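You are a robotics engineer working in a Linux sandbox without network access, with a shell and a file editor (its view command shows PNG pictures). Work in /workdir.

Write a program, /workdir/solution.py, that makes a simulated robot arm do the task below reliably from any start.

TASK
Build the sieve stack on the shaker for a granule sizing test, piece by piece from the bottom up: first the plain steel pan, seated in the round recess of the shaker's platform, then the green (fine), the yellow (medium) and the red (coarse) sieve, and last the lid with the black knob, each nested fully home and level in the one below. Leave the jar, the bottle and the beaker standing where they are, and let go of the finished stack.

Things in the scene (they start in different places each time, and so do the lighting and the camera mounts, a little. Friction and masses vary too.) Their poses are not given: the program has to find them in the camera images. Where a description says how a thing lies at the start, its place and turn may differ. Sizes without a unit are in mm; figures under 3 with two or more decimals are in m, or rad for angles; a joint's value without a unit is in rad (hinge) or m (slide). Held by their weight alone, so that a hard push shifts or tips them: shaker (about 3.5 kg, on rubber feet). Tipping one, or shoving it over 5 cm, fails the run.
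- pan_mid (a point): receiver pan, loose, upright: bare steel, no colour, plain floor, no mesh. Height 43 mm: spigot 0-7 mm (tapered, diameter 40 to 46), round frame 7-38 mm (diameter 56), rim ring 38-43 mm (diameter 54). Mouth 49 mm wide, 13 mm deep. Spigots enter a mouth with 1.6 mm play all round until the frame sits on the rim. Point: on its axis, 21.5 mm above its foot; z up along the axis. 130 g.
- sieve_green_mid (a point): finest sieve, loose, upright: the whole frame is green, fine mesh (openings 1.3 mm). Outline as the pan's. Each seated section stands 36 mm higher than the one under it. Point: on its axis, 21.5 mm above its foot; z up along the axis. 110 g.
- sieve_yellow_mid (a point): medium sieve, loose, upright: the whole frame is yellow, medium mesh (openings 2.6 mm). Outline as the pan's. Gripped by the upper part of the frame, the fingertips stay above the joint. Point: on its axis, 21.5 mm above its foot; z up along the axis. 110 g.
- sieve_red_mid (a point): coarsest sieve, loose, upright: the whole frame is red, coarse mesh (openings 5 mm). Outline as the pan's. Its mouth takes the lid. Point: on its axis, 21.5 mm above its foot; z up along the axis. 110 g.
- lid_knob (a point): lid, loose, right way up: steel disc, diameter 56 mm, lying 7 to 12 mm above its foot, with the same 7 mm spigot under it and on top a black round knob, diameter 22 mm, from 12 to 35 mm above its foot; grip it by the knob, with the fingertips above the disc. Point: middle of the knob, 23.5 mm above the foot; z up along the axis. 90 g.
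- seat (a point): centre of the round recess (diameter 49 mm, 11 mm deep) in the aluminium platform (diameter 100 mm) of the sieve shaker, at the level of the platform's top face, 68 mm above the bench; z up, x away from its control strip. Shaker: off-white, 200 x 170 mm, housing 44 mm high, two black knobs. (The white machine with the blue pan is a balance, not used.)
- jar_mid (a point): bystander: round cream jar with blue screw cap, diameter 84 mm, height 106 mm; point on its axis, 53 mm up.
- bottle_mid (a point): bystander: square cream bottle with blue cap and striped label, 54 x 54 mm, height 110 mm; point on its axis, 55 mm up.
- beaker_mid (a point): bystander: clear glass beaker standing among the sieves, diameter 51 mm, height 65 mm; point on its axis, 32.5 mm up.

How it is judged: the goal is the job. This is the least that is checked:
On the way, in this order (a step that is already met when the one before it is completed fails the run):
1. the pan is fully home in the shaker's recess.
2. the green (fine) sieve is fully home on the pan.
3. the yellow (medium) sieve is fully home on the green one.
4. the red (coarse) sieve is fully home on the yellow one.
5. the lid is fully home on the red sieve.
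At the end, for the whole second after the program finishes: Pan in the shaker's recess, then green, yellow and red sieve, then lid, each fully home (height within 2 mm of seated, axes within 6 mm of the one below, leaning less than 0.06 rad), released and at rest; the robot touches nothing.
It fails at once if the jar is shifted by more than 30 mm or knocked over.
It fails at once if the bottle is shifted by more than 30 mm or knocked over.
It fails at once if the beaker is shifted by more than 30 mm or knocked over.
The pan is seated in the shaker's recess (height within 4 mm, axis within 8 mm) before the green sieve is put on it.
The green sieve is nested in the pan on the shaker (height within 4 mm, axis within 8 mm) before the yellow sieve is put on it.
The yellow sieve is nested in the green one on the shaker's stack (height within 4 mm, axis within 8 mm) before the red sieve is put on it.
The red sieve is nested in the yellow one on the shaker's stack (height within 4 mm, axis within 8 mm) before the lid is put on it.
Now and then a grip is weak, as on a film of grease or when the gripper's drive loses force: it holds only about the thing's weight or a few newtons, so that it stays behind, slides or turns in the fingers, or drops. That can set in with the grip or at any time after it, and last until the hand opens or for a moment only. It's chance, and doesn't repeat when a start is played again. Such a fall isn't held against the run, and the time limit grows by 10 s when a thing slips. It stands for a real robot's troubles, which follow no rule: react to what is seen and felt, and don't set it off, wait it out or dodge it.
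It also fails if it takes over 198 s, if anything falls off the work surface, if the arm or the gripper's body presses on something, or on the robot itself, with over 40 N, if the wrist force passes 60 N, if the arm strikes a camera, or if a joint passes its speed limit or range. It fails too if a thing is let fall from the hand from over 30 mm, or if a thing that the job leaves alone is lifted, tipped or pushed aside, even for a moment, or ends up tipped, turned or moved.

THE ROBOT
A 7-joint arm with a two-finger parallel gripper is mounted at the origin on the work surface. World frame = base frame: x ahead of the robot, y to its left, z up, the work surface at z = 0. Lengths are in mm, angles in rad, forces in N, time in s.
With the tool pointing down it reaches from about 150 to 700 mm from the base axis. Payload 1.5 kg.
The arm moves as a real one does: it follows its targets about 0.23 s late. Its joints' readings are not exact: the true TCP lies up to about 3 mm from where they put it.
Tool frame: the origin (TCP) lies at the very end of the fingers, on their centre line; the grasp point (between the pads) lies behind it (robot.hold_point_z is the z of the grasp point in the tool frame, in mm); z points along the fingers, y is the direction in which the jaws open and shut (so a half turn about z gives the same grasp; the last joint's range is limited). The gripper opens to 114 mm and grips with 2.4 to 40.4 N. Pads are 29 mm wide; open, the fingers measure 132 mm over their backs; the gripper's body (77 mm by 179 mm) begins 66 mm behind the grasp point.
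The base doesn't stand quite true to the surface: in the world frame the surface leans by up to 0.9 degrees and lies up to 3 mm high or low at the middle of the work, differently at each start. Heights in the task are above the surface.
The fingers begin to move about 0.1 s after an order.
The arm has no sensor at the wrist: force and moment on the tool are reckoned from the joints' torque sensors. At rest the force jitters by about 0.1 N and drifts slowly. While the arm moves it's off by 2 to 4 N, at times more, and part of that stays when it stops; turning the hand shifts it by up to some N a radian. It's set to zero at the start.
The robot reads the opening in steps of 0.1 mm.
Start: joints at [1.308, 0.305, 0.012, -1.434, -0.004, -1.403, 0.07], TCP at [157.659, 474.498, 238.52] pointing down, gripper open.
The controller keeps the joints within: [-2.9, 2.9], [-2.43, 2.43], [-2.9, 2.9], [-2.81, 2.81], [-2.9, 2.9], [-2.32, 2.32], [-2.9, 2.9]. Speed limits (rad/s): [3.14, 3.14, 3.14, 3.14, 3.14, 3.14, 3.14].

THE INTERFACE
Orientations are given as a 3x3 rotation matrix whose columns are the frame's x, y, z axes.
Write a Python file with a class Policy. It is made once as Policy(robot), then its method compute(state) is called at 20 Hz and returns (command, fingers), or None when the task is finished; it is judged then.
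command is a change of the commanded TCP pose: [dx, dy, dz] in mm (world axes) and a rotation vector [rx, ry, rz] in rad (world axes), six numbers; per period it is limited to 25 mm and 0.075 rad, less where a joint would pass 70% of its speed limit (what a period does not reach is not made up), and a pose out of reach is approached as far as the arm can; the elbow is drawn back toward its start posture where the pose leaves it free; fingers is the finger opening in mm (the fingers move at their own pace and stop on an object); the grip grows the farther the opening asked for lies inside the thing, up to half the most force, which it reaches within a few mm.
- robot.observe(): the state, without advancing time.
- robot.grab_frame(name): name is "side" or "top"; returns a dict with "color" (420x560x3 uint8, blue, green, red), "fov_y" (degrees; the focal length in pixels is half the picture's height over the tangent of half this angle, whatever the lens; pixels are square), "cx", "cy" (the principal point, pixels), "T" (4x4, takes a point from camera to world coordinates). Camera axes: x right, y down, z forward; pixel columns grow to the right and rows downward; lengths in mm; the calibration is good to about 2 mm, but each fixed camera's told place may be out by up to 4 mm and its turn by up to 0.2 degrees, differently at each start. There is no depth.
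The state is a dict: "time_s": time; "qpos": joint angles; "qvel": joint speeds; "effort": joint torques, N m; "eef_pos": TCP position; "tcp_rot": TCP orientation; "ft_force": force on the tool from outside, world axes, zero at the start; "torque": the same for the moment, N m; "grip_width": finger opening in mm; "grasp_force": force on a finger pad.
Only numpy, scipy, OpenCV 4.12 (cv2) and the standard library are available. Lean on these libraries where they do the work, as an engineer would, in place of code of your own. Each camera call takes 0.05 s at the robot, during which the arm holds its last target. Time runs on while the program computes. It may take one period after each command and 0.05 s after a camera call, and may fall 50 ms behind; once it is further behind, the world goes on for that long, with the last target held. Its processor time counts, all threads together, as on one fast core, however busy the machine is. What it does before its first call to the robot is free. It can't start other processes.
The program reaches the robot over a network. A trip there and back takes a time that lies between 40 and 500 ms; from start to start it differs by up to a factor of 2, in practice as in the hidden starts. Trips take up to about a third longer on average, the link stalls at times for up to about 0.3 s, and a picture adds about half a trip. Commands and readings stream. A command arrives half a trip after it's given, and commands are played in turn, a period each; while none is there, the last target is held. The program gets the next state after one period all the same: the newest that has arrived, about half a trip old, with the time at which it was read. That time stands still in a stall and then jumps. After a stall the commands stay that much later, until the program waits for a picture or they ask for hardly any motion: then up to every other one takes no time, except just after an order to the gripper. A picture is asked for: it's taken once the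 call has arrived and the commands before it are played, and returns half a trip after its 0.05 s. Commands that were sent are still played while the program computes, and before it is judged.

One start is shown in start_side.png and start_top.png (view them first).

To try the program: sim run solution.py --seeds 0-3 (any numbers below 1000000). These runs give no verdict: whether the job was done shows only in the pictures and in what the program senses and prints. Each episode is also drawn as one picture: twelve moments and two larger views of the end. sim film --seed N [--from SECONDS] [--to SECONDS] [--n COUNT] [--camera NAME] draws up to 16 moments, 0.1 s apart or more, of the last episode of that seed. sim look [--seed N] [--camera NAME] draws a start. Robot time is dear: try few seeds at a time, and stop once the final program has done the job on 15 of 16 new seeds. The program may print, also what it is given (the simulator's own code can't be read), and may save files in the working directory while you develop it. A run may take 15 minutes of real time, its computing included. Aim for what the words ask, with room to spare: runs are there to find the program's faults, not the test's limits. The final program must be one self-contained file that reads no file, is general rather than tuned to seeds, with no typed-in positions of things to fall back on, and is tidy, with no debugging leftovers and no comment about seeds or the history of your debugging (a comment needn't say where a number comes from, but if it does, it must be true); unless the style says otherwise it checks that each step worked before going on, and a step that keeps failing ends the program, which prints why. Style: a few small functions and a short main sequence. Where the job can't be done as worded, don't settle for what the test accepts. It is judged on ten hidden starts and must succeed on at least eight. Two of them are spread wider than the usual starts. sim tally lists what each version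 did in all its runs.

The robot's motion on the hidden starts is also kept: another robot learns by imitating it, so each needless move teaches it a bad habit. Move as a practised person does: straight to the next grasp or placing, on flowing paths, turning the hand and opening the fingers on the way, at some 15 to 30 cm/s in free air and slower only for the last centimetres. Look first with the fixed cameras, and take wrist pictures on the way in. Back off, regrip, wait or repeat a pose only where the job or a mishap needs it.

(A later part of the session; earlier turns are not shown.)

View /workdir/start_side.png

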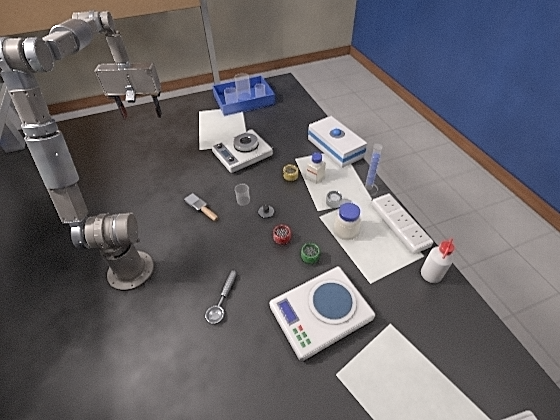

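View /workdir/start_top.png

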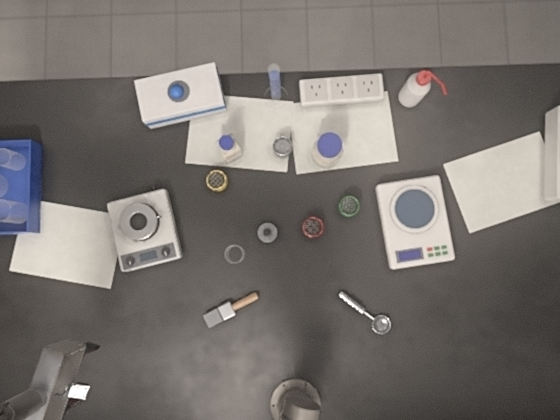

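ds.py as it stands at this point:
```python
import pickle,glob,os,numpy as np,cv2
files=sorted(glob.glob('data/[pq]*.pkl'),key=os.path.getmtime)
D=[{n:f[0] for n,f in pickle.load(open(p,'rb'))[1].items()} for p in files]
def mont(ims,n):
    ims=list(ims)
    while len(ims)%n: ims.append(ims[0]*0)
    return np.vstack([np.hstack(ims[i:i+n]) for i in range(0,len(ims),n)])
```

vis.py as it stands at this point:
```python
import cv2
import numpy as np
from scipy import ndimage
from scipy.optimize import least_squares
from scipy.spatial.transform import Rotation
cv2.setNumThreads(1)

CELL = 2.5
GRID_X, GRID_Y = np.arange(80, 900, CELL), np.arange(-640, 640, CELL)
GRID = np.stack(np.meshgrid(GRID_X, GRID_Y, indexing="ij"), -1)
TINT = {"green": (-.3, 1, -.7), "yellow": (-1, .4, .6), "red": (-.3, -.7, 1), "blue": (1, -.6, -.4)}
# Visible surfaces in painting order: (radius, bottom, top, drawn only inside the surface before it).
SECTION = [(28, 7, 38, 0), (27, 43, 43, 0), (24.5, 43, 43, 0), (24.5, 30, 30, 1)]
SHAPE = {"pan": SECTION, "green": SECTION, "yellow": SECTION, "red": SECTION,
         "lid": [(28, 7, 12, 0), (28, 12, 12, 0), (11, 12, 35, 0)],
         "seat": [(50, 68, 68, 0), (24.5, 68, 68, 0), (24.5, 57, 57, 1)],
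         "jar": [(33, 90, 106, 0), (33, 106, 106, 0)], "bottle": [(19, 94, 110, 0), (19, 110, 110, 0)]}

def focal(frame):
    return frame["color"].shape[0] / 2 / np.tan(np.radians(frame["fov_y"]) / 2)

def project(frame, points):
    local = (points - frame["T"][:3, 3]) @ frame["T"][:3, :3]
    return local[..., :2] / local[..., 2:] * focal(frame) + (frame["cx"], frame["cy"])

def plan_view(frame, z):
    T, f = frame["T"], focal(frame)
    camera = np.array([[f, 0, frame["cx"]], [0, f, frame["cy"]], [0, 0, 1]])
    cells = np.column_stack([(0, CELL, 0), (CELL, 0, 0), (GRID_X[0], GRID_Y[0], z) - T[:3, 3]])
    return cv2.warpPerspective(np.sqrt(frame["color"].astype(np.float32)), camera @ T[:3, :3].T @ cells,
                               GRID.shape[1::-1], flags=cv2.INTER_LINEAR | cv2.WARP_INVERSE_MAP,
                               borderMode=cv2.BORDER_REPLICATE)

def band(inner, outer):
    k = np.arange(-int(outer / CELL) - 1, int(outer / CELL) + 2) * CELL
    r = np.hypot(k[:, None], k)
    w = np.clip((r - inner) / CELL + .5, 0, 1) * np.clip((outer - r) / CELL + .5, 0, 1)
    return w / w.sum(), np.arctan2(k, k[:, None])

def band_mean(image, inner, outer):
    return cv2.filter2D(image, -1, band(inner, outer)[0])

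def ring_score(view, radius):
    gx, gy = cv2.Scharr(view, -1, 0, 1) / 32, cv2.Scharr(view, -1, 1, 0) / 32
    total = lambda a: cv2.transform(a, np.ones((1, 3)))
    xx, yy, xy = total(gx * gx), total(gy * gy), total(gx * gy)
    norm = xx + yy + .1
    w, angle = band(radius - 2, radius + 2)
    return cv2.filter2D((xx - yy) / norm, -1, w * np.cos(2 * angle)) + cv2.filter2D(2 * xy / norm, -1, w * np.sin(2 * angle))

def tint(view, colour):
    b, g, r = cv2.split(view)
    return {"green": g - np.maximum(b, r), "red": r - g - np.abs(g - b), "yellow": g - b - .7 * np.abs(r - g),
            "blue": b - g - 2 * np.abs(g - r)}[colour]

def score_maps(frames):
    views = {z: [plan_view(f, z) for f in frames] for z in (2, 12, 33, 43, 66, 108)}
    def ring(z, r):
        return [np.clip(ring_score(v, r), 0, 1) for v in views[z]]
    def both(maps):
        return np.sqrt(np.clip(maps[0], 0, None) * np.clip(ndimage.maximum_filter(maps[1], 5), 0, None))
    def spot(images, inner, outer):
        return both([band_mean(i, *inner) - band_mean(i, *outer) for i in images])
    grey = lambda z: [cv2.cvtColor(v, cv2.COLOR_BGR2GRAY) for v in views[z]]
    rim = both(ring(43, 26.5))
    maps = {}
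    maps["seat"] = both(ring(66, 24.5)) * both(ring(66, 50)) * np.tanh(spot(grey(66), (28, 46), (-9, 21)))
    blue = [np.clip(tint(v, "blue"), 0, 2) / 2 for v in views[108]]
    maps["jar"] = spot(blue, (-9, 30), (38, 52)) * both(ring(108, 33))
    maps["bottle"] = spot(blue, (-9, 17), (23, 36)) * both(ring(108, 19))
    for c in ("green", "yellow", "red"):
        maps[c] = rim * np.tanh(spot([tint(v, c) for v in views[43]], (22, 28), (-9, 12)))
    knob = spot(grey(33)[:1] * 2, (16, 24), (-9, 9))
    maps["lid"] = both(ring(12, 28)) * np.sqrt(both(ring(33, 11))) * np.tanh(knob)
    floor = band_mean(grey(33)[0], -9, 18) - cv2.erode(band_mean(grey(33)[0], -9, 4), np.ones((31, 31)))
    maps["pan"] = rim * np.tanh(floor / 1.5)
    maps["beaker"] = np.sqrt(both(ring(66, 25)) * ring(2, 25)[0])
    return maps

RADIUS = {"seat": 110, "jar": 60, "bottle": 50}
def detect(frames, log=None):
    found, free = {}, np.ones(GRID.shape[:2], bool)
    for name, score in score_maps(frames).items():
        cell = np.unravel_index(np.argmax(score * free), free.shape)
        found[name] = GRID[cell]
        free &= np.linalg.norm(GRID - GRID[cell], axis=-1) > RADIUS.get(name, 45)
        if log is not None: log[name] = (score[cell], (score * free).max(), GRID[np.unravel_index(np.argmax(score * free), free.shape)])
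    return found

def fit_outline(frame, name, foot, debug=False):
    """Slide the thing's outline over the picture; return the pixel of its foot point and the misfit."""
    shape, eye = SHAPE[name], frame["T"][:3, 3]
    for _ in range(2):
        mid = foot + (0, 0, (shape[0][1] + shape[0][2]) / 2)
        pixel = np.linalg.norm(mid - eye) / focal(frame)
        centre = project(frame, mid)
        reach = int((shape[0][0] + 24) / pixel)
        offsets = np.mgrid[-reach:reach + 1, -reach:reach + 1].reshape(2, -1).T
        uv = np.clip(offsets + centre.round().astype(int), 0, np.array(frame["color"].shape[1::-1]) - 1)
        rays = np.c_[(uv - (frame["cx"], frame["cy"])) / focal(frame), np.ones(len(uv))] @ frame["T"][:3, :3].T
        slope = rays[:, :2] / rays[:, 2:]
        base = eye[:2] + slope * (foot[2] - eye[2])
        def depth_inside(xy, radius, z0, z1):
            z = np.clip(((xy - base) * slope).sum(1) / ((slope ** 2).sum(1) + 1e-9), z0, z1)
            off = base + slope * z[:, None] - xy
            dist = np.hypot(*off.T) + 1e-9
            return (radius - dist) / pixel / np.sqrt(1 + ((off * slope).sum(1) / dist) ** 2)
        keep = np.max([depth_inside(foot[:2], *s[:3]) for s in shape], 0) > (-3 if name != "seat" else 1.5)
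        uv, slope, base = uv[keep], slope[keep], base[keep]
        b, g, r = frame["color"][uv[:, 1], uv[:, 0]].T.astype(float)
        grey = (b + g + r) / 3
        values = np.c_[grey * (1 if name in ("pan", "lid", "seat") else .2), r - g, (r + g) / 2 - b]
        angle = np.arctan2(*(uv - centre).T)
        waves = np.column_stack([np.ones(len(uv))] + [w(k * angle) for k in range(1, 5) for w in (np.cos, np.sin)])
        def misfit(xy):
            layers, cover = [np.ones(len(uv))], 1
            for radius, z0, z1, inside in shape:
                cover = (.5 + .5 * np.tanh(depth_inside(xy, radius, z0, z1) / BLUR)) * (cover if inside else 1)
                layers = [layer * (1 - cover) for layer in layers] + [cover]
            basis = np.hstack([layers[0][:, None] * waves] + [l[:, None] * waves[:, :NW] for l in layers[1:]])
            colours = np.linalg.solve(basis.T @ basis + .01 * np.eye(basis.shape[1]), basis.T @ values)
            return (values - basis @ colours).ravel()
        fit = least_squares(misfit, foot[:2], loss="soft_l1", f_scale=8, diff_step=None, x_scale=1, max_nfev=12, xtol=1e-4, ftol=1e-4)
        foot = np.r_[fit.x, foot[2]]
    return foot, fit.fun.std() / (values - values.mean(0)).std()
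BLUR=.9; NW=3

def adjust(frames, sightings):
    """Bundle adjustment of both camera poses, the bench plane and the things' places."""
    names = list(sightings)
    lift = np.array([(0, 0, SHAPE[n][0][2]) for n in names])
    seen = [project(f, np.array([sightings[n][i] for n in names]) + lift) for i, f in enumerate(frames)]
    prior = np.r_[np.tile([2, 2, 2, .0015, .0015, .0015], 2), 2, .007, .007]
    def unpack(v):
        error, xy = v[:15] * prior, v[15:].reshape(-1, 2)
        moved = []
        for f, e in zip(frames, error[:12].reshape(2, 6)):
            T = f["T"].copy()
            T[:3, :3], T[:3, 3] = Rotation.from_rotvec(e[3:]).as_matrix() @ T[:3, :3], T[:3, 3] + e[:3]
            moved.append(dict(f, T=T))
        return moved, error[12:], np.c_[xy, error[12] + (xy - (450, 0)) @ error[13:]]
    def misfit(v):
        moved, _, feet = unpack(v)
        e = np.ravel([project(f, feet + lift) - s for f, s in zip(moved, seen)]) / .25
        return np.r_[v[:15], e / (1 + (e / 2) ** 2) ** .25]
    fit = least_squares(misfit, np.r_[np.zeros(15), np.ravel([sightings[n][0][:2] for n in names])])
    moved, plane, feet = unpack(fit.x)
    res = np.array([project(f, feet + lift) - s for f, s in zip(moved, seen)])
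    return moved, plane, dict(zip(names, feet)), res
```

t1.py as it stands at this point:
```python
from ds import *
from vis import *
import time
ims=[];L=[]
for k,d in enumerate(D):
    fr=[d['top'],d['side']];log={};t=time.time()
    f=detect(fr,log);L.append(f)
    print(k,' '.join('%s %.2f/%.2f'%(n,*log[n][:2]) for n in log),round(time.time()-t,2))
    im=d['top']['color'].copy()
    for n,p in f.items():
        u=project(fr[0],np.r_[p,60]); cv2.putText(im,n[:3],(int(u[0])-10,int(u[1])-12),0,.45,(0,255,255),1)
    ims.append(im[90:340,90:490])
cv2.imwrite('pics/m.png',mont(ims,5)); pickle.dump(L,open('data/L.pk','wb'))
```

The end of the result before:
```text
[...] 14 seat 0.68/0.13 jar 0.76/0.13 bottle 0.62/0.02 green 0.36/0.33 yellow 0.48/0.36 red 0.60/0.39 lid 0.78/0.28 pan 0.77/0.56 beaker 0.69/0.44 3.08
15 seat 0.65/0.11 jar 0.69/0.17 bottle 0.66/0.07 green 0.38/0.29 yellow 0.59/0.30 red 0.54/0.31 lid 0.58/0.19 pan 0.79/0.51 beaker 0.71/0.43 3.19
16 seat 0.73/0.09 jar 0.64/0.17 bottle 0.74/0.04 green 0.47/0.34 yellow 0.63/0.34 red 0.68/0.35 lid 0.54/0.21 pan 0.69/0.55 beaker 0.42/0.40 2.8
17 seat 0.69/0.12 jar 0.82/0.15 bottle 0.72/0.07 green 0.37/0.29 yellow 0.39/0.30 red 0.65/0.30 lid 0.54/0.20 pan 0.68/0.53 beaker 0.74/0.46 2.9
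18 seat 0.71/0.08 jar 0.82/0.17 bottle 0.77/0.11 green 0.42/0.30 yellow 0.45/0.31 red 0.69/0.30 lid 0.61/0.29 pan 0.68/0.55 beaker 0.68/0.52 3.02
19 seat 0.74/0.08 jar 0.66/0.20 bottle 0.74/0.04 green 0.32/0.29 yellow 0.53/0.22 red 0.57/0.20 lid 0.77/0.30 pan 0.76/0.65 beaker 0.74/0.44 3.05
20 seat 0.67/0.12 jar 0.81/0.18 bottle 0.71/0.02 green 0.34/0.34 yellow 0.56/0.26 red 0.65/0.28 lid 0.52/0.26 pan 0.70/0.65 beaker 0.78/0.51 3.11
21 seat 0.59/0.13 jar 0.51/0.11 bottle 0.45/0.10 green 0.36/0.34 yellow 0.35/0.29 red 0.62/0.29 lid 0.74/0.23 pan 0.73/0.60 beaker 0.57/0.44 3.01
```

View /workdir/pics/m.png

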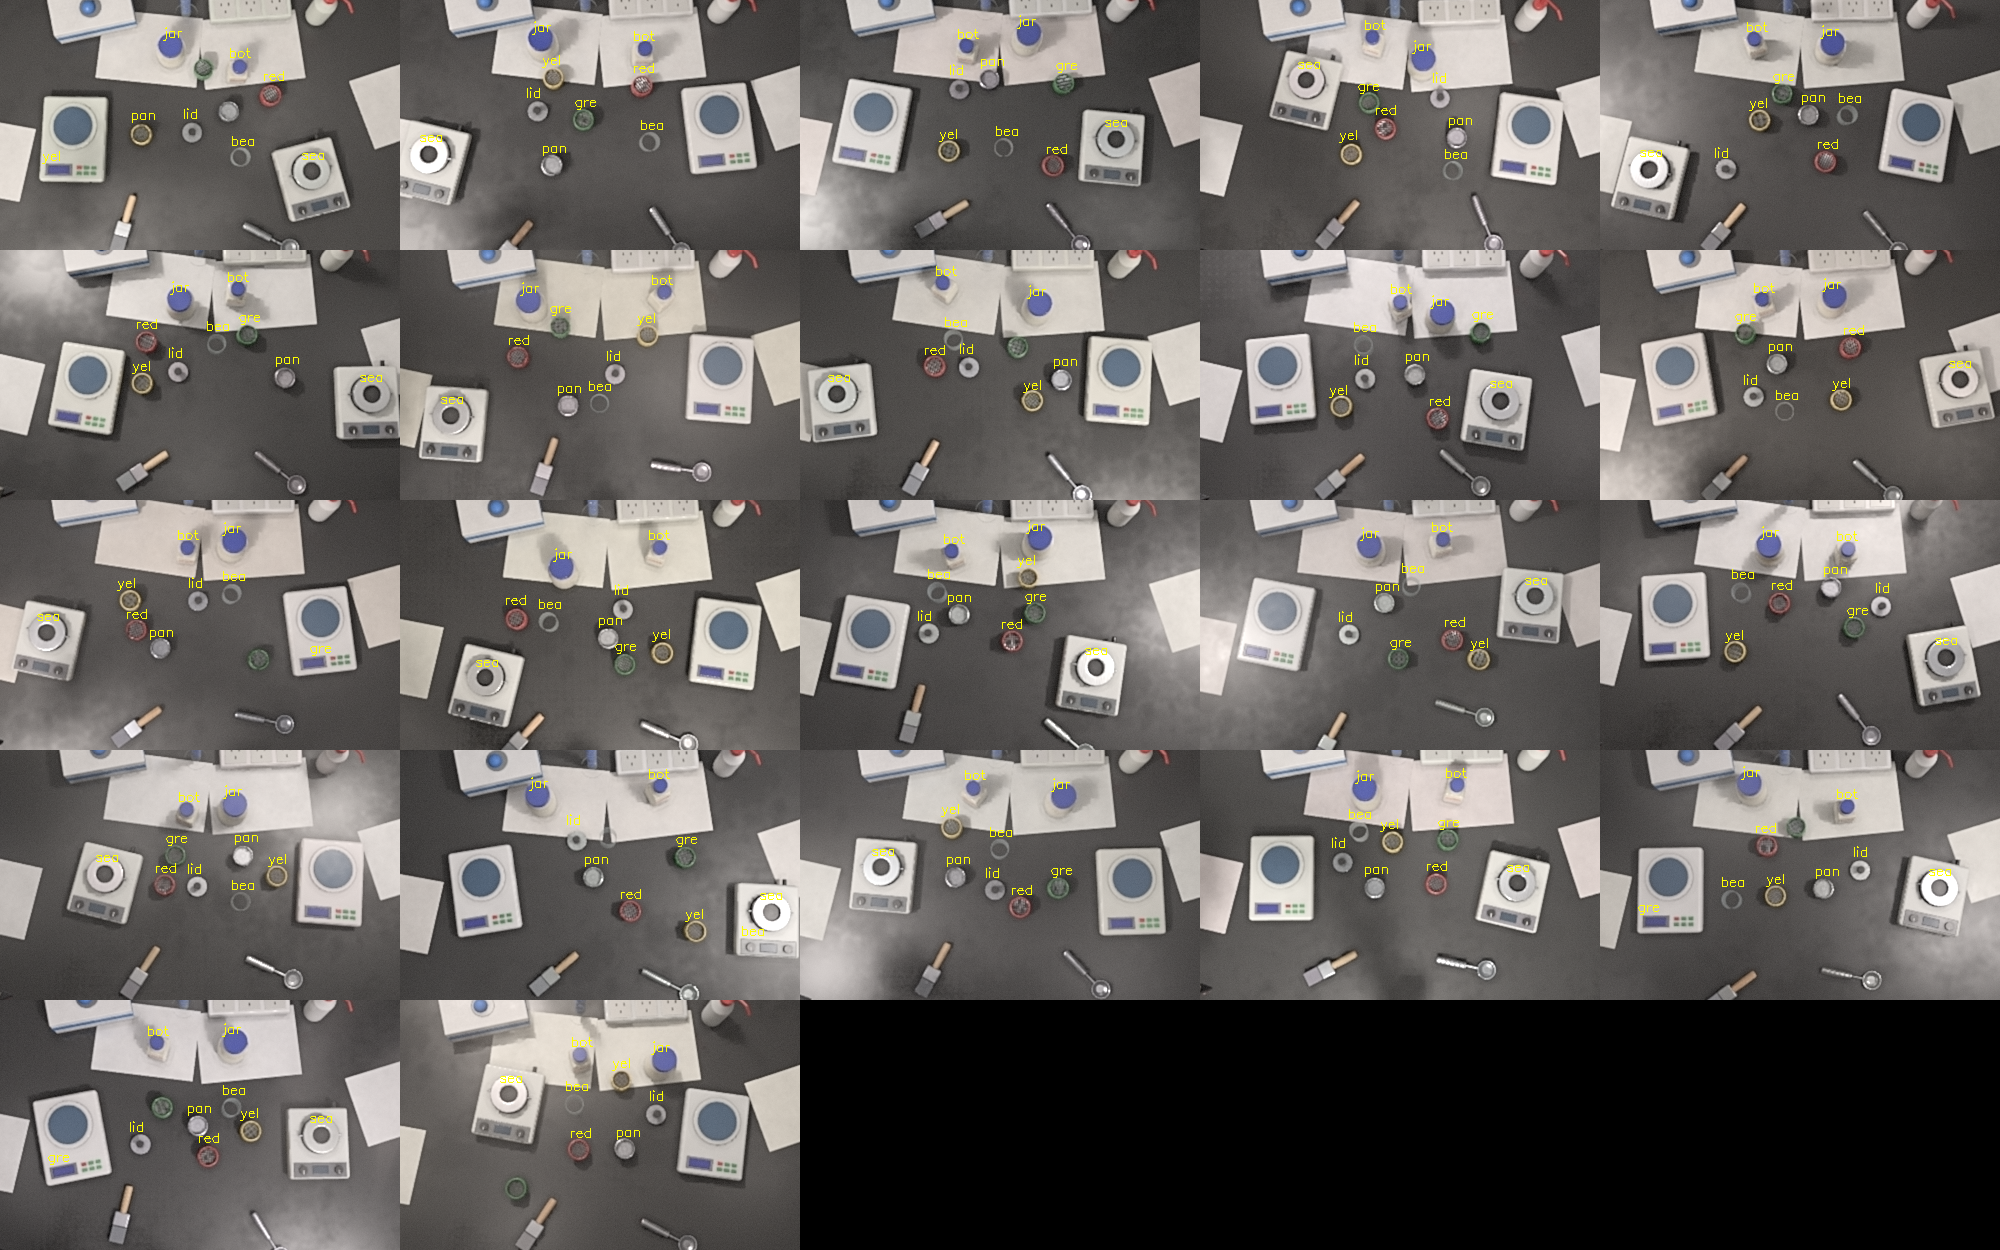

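```bash
cd /workdir; python3 -c "
from ds import *
from vis import *
import cProfile
cProfile.run('detect([D[0][\"top\"],D[0][\"side\"]])',sort='tottime')" | head -20
python3 -c "
from ds import *
import numpy as np
Q=[pickle.load(open(p,'rb'))[0] for p in files]
print(np.array([q['qpos'] for q in Q]).mean(0),np.array([q['qpos'] for q in Q]).std(0));print(np.array([q['eef_pos'] for q in Q]).round(1)[:8])"
```

```text
         2826 function calls in 3.136 seconds

   Ordered by: internal time

   ncalls  tottime  percall  cumtime  percall filename:lineno(function)
       66    2.784    0.042    2.784    0.042 {filter2D}
       18    0.069    0.004    1.895    0.105 vis.py:43(ring_score)
       30    0.058    0.002    0.058    0.002 {built-in method scipy.ndimage._nd_image.min_or_max_filter1d}
       12    0.034    0.003    0.034    0.003 {warpPerspective}
       57    0.030    0.001    0.030    0.001 {method 'reduce' of 'numpy.ufunc' objects}
       36    0.030    0.001    0.030    0.001 {Scharr}
       12    0.025    0.002    0.067    0.006 vis.py:26(plan_view)
       54    0.014    0.000    0.014    0.000 {transform}
        1    0.014    0.014    3.135    3.135 vis.py:81(detect)
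        8    0.013    0.002    0.019    0.002 vis.py:51(tint)
        9    0.010    0.001    1.907    0.212 vis.py:58(ring)
      146    0.008    0.000    0.008    0.000 _methods.py:98(_clip)
       12    0.008    0.001    0.008    0.001 {method 'astype' of 'numpy.ndarray' objects}
       48    0.006    0.000    0.010    0.000 vis.py:34(band)
        8    0.006    0.001    0.006    0.001 {split}
[ 1.30813224e+00  3.05912830e-01  1.45550581e-02 -1.43764943e+00
  1.03987854e-03 -1.40117071e+00  6.95717162e-02] [1.74815218e-03 1.84500016e-03 9.63087130e-05 2.01927737e-03
 5.27855173e-04 1.36691896e-03 5.56440199e-04]
[[154.  476.5 238.2]
 [153.8 474.8 236.5]
 [154.  474.7 236.4]
 [153.6 473.9 236.5]
 [155.5 474.3 236.5]
 [155.5 473.2 236.5]
 [153.8 474.  234.3]
 [154.3 474.8 234.3]]
```

```bash
cd /workdir; python3 - <<'E'
import cv2,numpy as np,time
from scipy import signal,fft
cv2.setNumThreads(1)
a=np.random.rand(328,512).astype('f4');k=np.random.rand(27,27)
for f in (lambda:cv2.filter2D(a,-1,k),lambda:cv2.filter2D(a,-1,k.astype('f4')),lambda:signal.fftconvolve(a,k.astype('f4'),'same'),lambda:cv2.matchTemplate(a,k.astype('f4'),cv2.TM_CCORR)):
    f();t=time.time();[f() for i in range(10)];print((time.time()-t)/10)
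E
```

```text
0.04879424571990967
0.04877970218658447
0.006493258476257324
0.0017977476119995118
```

```bash
cd /workdir; python3 - <<'E'
s=open('vis.py').read()
s=s.replace('''def band_mean(image, inner, outer):
    return cv2.filter2D(image, -1, band(inner, outer)[0])''','''def correlate(image, kernel):
    padded = cv2.copyMakeBorder(image, *[len(kernel) // 2] * 4, cv2.BORDER_REPLICATE)
    return cv2.matchTemplate(padded, kernel.astype(np.float32), cv2.TM_CCORR)

def band_mean(image, inner, outer):
    return correlate(image, band(inner, outer)[0])''')
s=s.replace("cv2.filter2D((xx - yy) / norm, -1, ","correlate((xx - yy) / norm, ").replace("cv2.filter2D(2 * xy / norm, -1, ","correlate(2 * xy / norm, ")
s=s.replace("ndimage.maximum_filter(maps[1], 5)","cv2.dilate(maps[1], np.ones((5, 5)))")
s=s.replace('''maps[c] = rim * np.tanh(spot([tint(v, c) for v in views[43]], (22, 28), (-9, 12)))''','''maps[c] = rim * spot([np.clip(tint(v, c) / LEVEL[c] - .3, 0, 1) for v in views[43]], (22, 28), (38, 50))''')
s=s.replace("CELL = 2.5","CELL = 2.5\nLEVEL={'green':.6,'yellow':1.2,'red':1.2}")
s=s.replace('maps["pan"] = rim * np.tanh(floor / 1.5)','''low = cv2.dilate(both(ring(12, 25)), np.ones((7, 7)))
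    maps["pan"] = (rim - np.clip(low - rim, 0, 1)) * np.tanh(floor / 1.5)''')
open('vis.py','w').write(s)
E
sed -i "s|'%s %.2f/%.2f'%(n,\*log\[n\]\[:2\]) for n in log)|'%s %.2f/%.2f'%(n,*log[n][:2]) for n in log),log['pan'][2],log['beaker'][2]|" t1.py; python3 t1.py
```

View /workdir/pics/m.png

```text
0 seat 0.71/0.12 jar 0.54/0.12 bottle 0.55/0.02 green 0.21/0.05 yellow 0.31/0.01 red 0.49/0.01 lid 0.49/0.34 pan 0.57/0.53 beaker 0.74/0.44 [ 282.5 -260. ] [ 280. -270.] 0.62
1 seat 0.69/0.10 jar 0.69/0.17 bottle 0.85/0.05 green 0.51/0.05 yellow 0.29/0.02 red 0.57/0.02 lid 0.56/0.21 pan 0.68/0.46 beaker 0.75/0.38 [365. 530.] [ 860. -350.] 0.59
2 seat 0.70/0.09 jar 0.78/0.15 bottle 0.78/0.06 green 0.52/0.04 yellow 0.42/0.00 red 0.71/0.04 lid 0.52/0.33 pan 0.70/0.48 beaker 0.68/0.49 [ 382.5 -247.5] [ 382.5 -260. ] 0.49
3 seat 0.59/0.10 jar 0.84/0.16 bottle 0.69/0.14 green 0.51/0.05 yellow 0.35/0.00 red 0.63/0.02 lid 0.63/0.25 pan 0.76/0.54 beaker 0.73/0.40 [572.5 360. ] [547.5 245. ] 0.42
4 seat 0.76/0.12 jar 0.86/0.14 bottle 0.67/0.10 green 0.47/0.05 yellow 0.36/0.01 red 0.70/0.02 lid 0.59/0.19 pan 0.68/0.47 beaker 0.67/0.39 [315. 480.] [ 865. -350.] 0.42
5 seat 0.75/0.09 jar 0.50/0.13 bottle 0.64/0.02 green 0.58/0.05 yellow 0.35/0.01 red 0.61/0.05 lid 0.57/0.32 pan 0.67/0.55 beaker 0.47/0.46 [ 370. -520.] [ 365. -400.] 0.42
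6 seat 0.55/0.07 jar 0.69/0.14 bottle 0.74/0.14 green 0.28/0.05 yellow 0.32/0.01 red 0.39/0.02 lid 0.71/0.16 pan 0.72/0.61 beaker 0.76/0.46 [ 275. -300.] [ 270.  -302.5] 0.4
7 seat 0.64/0.13 jar 0.76/0.13 bottle 0.60/0.11 green 0.38/0.05 yellow 0.40/0.02 red 0.58/0.01 lid 0.51/0.20 pan 0.73/0.52 beaker 0.71/0.41 [357.5 462.5] [372.5 355. ] 0.43
8 seat 0.68/0.07 jar 0.74/0.15 bottle 0.68/0.08 green 0.44/0.05 yellow 0.32/0.01 red 0.66/0.02 lid 0.61/0.25 pan 0.67/0.56 beaker 0.62/0.55 [ 370.  -182.5] [ 370. -190.] 0.45
9 seat 0.72/0.13 jar 0.83/0.15 bottle 0.72/0.03 green 0.25/0.03 yellow 0.37/0.01 red 0.55/0.01 lid 0.43/0.28 pan 0.67/0.56 beaker 0.65/0.44 [ 420. -520.] [ 402.5 -402.5] 0.42
10 seat 0.44/0.10 jar 0.86/0.14 bottle 0.80/0.09 green 0.32/0.04 yellow 0.28/0.00 red 0.43/0.02 lid 0.69/0.23 pan 0.62/0.49 beaker 0.69/0.44 [ 237.5 -262.5] [ 232.5 -265. ] 0.39
11 seat 0.60/0.13 jar 0.81/0.13 bottle 0.75/0.14 green 0.53/0.05 yellow 0.45/0.01 red 0.49/0.01 lid 0.61/0.22 pan 0.73/0.46 beaker 0.75/0.35 [300. 410.] [ 847.5 -360. ] 0.38
12 seat 0.80/0.11 jar 0.79/0.17 bottle 0.75/0.04 green 0.58/0.04 yellow 0.39/0.01 red 0.56/0.01 lid 0.48/0.28 pan 0.71/0.52 beaker 0.72/0.56 [ 305. -315.] [ 322.5 -197.5] 0.39
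13 seat 0.70/0.11 jar 0.81/0.15 bottle 0.79/0.02 green 0.52/0.02 yellow 0.41/0.01 red 0.63/0.02 lid 0.59/0.29 pan 0.61/0.54 beaker 0.46/0.41 [ 492.5 -422.5] [ 492.5 -422.5] 0.4
14 seat 0.68/0.09 jar 0.76/0.13 bottle 0.62/0.02 green 0.48/0.03 yellow 0.36/0.01 red 0.58/0.01 lid 0.78/0.28 pan 0.77/0.56 beaker 0.69/0.44 [ 337.5 -490. ] [ 312.5 -372.5] 0.39
15 seat 0.65/0.10 jar 0.69/0.17 bottle 0.66/0.07 green 0.33/0.03 yellow 0.35/0.00 red 0.49/0.02 lid 0.58/0.19 pan 0.79/0.51 beaker 0.71/0.43 [402.5 242.5] [402.5 247.5] 0.45
16 seat 0.73/0.09 jar 0.64/0.17 bottle 0.74/0.04 green 0.54/0.03 yellow 0.44/0.00 red 0.62/0.01 lid 0.54/0.21 pan 0.69/0.52 beaker 0.42/0.36 [ 330. -385.] [645. -15.] 0.46
17 seat 0.69/0.12 jar 0.82/0.15 bottle 0.72/0.07 green 0.47/0.07 yellow 0.29/0.02 red 0.61/0.02 lid 0.54/0.20 pan 0.68/0.53 beaker 0.74/0.46 [427.5 290. ] [427.5 297.5] 0.5
18 seat 0.71/0.08 jar 0.82/0.17 bottle 0.77/0.11 green 0.57/0.05 yellow 0.35/0.01 red 0.62/0.01 lid 0.61/0.29 pan 0.68/0.55 beaker 0.68/0.52 [ 405.  -227.5] [ 405. -235.] 0.41
19 seat 0.74/0.08 jar 0.66/0.20 bottle 0.74/0.04 green 0.30/0.03 yellow 0.33/0.00 red 0.52/0.03 lid 0.77/0.30 pan 0.76/0.50 beaker 0.74/0.44 [ 415. -310.] [ 417.5 -315. ] 0.36
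20 seat 0.67/0.12 jar 0.81/0.18 bottle 0.71/0.02 green 0.50/0.05 yellow 0.41/0.00 red 0.59/0.02 lid 0.52/0.26 pan 0.70/0.56 beaker 0.78/0.51 [ 385. -295.] [ 385.  -302.5] 0.36
21 seat 0.59/0.13 jar 0.51/0.11 bottle 0.45/0.10 green 0.40/0.06 yellow 0.24/0.01 red 0.61/0.02 lid 0.74/0.23 pan 0.73/0.54 beaker 0.57/0.44 [517.5 195. ] [520. 200.] 0.37
```

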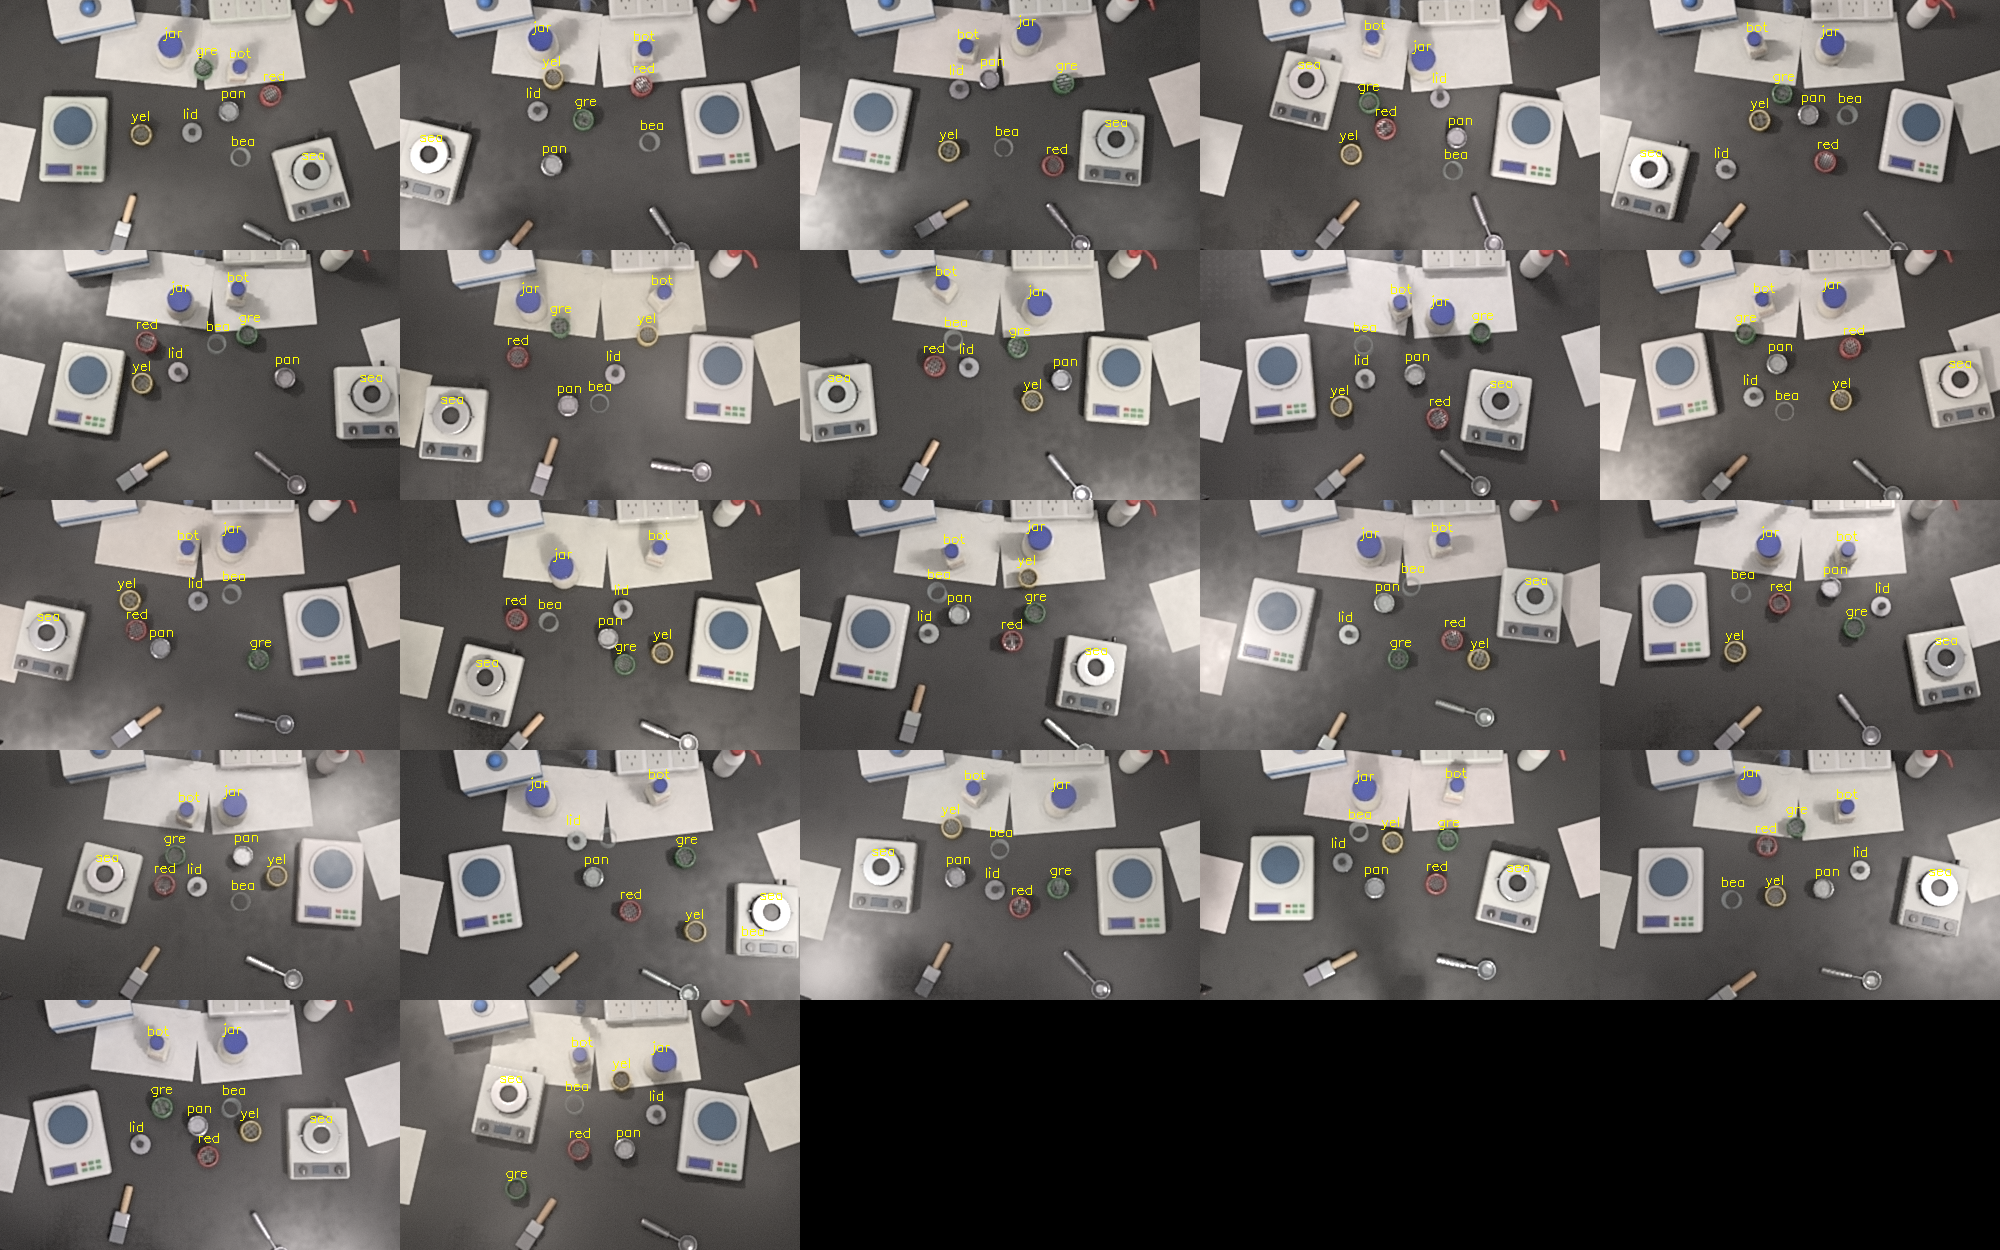

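```bash
cd /workdir; python3 - <<'E'
s=open('vis.py').read()
s=s.replace('"seat": 110','"seat": 140')
s=s.replace('''    low = cv2.dilate(both(ring(12, 25)), np.ones((7, 7)))
    maps["pan"] = (rim - np.clip(low - rim, 0, 1)) * np.tanh(floor / 1.5)''','''    bowl = cv2.dilate(both(ring(12, 24)) * both(ring(12, 13)), np.ones((7, 7)))
    maps["pan"] = (rim - bowl) * np.tanh(floor / 1.5)''')
s=s.replace('ring(2, 25)[0])','ring(2, 25)[0]) - bowl')
open('vis.py','w').write(s)
E
python3 t1.py | cut -c1-3,90-
cat > t2.py <<'E'
from ds import *
import vis
from vis import *
import time,sys
L=pickle.load(open('data/L.pk','rb'));R=[];ims=[]
for k,d in enumerate(D):
    fr=[d['top'],d['side']];t=time.time()
    S={n:[fit_outline(f,n,np.r_[L[k][n],0.])[0] for f in fr] for n in SHAPE}
    t1=time.time()
    mv,pl,feet,res=adjust(fr,S);R.append(res)
    print(k,round(t1-t,2),round(time.time()-t1,2),pl.round(4),abs(res).max((0,2)).round(2),(feet['seat']-S['seat'][0]).round(1),(S['pan'][0][:2]-L[k]['pan']).round(1))
    for n in ('pan','lid'):
      for f,p in zip(fr,S[n]):
        c=project(f,p+(0,0,20)).round();im=cv2.resize(cv2.getRectSubPix(f['color'],(33,33),tuple(c)),None,fx=5,fy=5,interpolation=cv2.INTER_CUBIC)
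        a=np.linspace(0,6.28,20)
        for r,z in [(28,7),(27,43)] if n=='pan' else [(28,12),(11,35)]:
            for u in (project(f,p+np.c_[r*np.cos(a),r*np.sin(a),z+0*a])-c+16.5)*5-.5: cv2.circle(im,tuple(u.round().astype(int).tolist()),1,(0,0,255),-1)
        ims.append(im)
R=np.array(R);np.set_printoptions(suppress=True,linewidth=150)
print(list(SHAPE));print(R.mean(0).transpose(0,2,1).round(2));print(R.std(0).transpose(0,2,1).round(2))
cv2.imwrite('pics/m.png',mont(ims,12))
E
OPENBLAS_NUM_THREADS=1 python3 t2.py
```

View /workdir/pics/m.png

```text
0 s/0.01 lid 0.49/0.23 pan 0.41/0.35 beaker 0.55/0.30 [877.5 322.5] [ 855. -340.] 0.65
1 s/0.02 lid 0.56/0.21 pan 0.55/0.31 beaker 0.58/0.35 [ 430.  -407.5] [ 860. -350.] 0.5
2 s/0.03 lid 0.52/0.15 pan 0.59/0.39 beaker 0.60/0.30 [627.5 397.5] [ 857.5 -347.5] 0.54
3 s/0.02 lid 0.63/0.17 pan 0.55/0.35 beaker 0.51/0.25 [ 605.  -297.5] [ 417.5 -285. ] 0.57
4 s/0.02 lid 0.59/0.16 pan 0.56/0.33 beaker 0.62/0.36 [ 405. -385.] [ 862.5 -350. ] 0.59
5 s/0.05 lid 0.57/0.18 pan 0.48/0.35 beaker 0.39/0.30 [552.5 255. ] [ 862.5 -352.5] 0.51
6 s/0.02 lid 0.71/0.14 pan 0.61/0.34 beaker 0.57/0.29 [227.5 147.5] [ 852.5 -357.5] 0.55
7 s/0.01 lid 0.51/0.20 pan 0.48/0.35 beaker 0.53/0.27 [807.5 195. ] [ 857.5 -352.5] 0.63
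8 s/0.02 lid 0.61/0.17 pan 0.59/0.37 beaker 0.50/0.25 [210. 205.] [ 860. -350.] 0.62
9 s/0.01 lid 0.43/0.17 pan 0.55/0.30 beaker 0.56/0.29 [610.  417.5] [450. 265.] 0.6
10 3/0.02 lid 0.69/0.23 pan 0.52/0.35 beaker 0.49/0.27 [ 582.5 -275. ] [ 855. -350.] 0.54
11 9/0.01 lid 0.61/0.22 pan 0.55/0.36 beaker 0.51/0.27 [ 577.5 -287.5] [ 847.5 -360. ] 0.62
12 6/0.01 lid 0.48/0.19 pan 0.59/0.39 beaker 0.53/0.28 [582.5 402.5] [375.  307.5] 0.62
13 3/0.02 lid 0.59/0.11 pan 0.50/0.37 beaker 0.36/0.31 [635. 395.] [ 860.  -347.5] 0.55
14 8/0.01 lid 0.78/0.16 pan 0.56/0.31 beaker 0.57/0.26 [422.5 382.5] [432.5 272.5] 0.72
15 9/0.02 lid 0.58/0.16 pan 0.57/0.30 beaker 0.54/0.29 [725. 100.] [ 405.  -392.5] 0.56
16 2/0.01 lid 0.54/0.17 pan 0.59/0.33 beaker 0.29/0.27 [587.5 415. ] [645. -15.] 0.63
17 1/0.02 lid 0.54/0.19 pan 0.60/0.31 beaker 0.57/0.29 [830. 125.] [ 385.  -397.5] 0.55
18 2/0.01 lid 0.61/0.29 pan 0.59/0.35 beaker 0.39/0.27 [795. -90.] [395. 385.] 0.54
19 2/0.03 lid 0.77/0.20 pan 0.58/0.37 beaker 0.52/0.31 [587.5 420. ] [400.  387.5] 0.65
20 9/0.02 lid 0.52/0.24 pan 0.47/0.36 beaker 0.57/0.26 [560. 420.] [375. 380.] 0.65
21 1/0.02 lid 0.74/0.13 pan 0.47/0.31 beaker 0.50/0.29 [ 590.  -422.5] [ 410. -370.] 0.62
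0 0.8 0.14 [-1.3436e+00 -1.3500e-02  1.2000e-03] [0.83 0.77 0.2  0.24 0.25 0.36 1.   0.79] [-0.2 -2.2 -1. ] [0.3 2.4]
1 0.53 0.07 [-0.2688 -0.0093  0.0062] [0.21 0.15 0.41 0.45 0.46 0.49 0.32 0.38] [-2.4  0.1  2.5] [2.4 3.4]
2 0.43 0.05 [-0.0778 -0.0067  0.0063] [0.26 0.44 0.19 0.2  0.27 0.34 0.16 0.12] [-0.4 -1.5 -2.3] [0.7 2. ]
3 0.42 0.04 [ 0.1448 -0.0096  0.0122] [0.15 0.25 0.09 0.54 0.03 0.26 0.21 0.67] [-0.2  0.7  1.5] [0.  1.8]
4 0.45 0.04 [ 0.3359 -0.0027  0.002 ] [0.08 0.53 0.31 0.03 0.63 0.21 0.48 0.07] [-1.   1.3  1.3] [-0.7  2.7]
5 0.43 0.04 [-0.2815 -0.0033  0.0014] [0.38 0.18 0.17 0.25 0.35 0.09 0.2  0.15] [ 0.6  0.8 -1. ] [-3.6 -3.8]
6 0.54 0.04 [ 0.4737 -0.0056  0.0101] [0.17 0.1  1.28 0.66 0.17 0.28 0.75 0.16] [0.9 0.3 4.6] [-0.1 -1.6]
7 0.45 0.05 [-0.719  -0.0122  0.006 ] [0.58 0.57 0.29 0.31 0.26 0.09 0.12 0.34] [-0.7 -1.3  1.7] [-2.3  0.2]
8 0.55 0.04 [ 0.4617 -0.004   0.0049] [0.26 0.36 0.49 0.69 0.23 0.37 0.09 0.1 ] [-0.4  0.6 -0.8] [-3.   2.5]
9 0.51 0.08 [-0.258  -0.0122 -0.0004] [0.23 0.15 0.32 0.86 0.02 1.19 0.29 0.4 ] [-1.7  0.7 -0.8] [0.9 2.7]
10 0.51 0.04 [ 0.6653 -0.0104  0.0054] [0.61 0.18 0.7  1.06 0.15 0.66 0.2  0.15] [-1.9  2.1  2.6] [-0.2 -2.6]
11 0.55 0.07 [ 0.0676 -0.0083 -0.0035] [0.73 0.38 0.25 1.28 0.09 0.17 0.15 0.16] [ 2.1  0.1 -0.6] [-1.3  1.2]
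12 0.68 0.09 [-0.0272  0.0026  0.0032] [0.35 0.59 0.93 0.15 0.1  0.48 0.06 0.56] [-1.7 -0.3 -1. ] [0.9 4.4]
13 0.46 0.1 [-0.0168 -0.0193 -0.0006] [0.04 0.27 0.21 0.45 0.41 0.82 0.16 0.16] [-1.  -2.8 -2.7] [5.2 7.8]
14 0.5 0.04 [-0.424  -0.0116 -0.0006] [0.6  0.01 0.1  0.79 0.33 0.15 0.27 0.07] [ 1.1 -0.2  0.1] [-1.4  3.4]
15 0.45 0.05 [-0.7612 -0.0135  0.0117] [0.8  0.2  0.36 0.39 0.31 0.52 0.32 0.28] [-0.6 -1.   1.6] [-2.9  1. ]
16 0.53 0.07 [ 0.5458 -0.0065 -0.003 ] [0.51 0.74 0.23 0.51 0.18 0.5  0.18 0.03] [2.7 0.8 2.1] [1.4 8.7]
17 0.42 0.04 [-0.4057 -0.0067  0.0072] [0.35 0.05 0.52 0.27 0.3  0.09 0.21 0.06] [ 1.7 -1.9  1.5] [-0.6  1.1]
18 0.46 0.1 [0.5556 0.0022 0.005 ] [0.39 0.58 0.51 0.54 0.09 0.94 0.1  0.11] [ 0.2 -2.1 -0.9] [1.4 0.3]
19 0.53 0.06 [-0.2446 -0.0057  0.004 ] [1.52 0.23 0.19 0.5  0.29 0.22 0.1  0.66] [ 0.6 -0.7 -2.1] [1.5 6.7]
20 0.44 0.04 [ 0.1172 -0.0048 -0.0025] [1.04 0.5  0.52 0.23 0.17 0.14 0.05 0.32] [-0.   1.2  0.8] [ 0.3 -3.6]
21 0.47 0.05 [-0.9471 -0.0099  0.0098] [0.08 0.09 0.62 0.31 0.24 0.3  0.15 0.98] [-2.4 -0.8 -0.4] [0.4 0.1]
['pan', 'green', 'yellow', 'red', 'lid', 'seat', 'jar', 'bottle']
[[[ 0.09 -0.15 -0.15 -0.16  0.08  0.11  0.1   0.12]
  [ 0.08 -0.01 -0.02 -0.05  0.01  0.    0.01  0.01]]

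 [[ 0.04  0.06  0.03  0.   -0.03 -0.03 -0.04 -0.04]
  [-0.34  0.3   0.38  0.48 -0.16 -0.01 -0.24 -0.29]]]
[[[0.1  0.09 0.08 0.07 0.11 0.31 0.07 0.09]
  [0.15 0.08 0.07 0.08 0.1  0.16 0.07 0.06]]

 [[0.25 0.18 0.08 0.1  0.14 0.35 0.1  0.1 ]
  [0.42 0.21 0.31 0.3  0.22 0.26 0.23 0.27]]]
```

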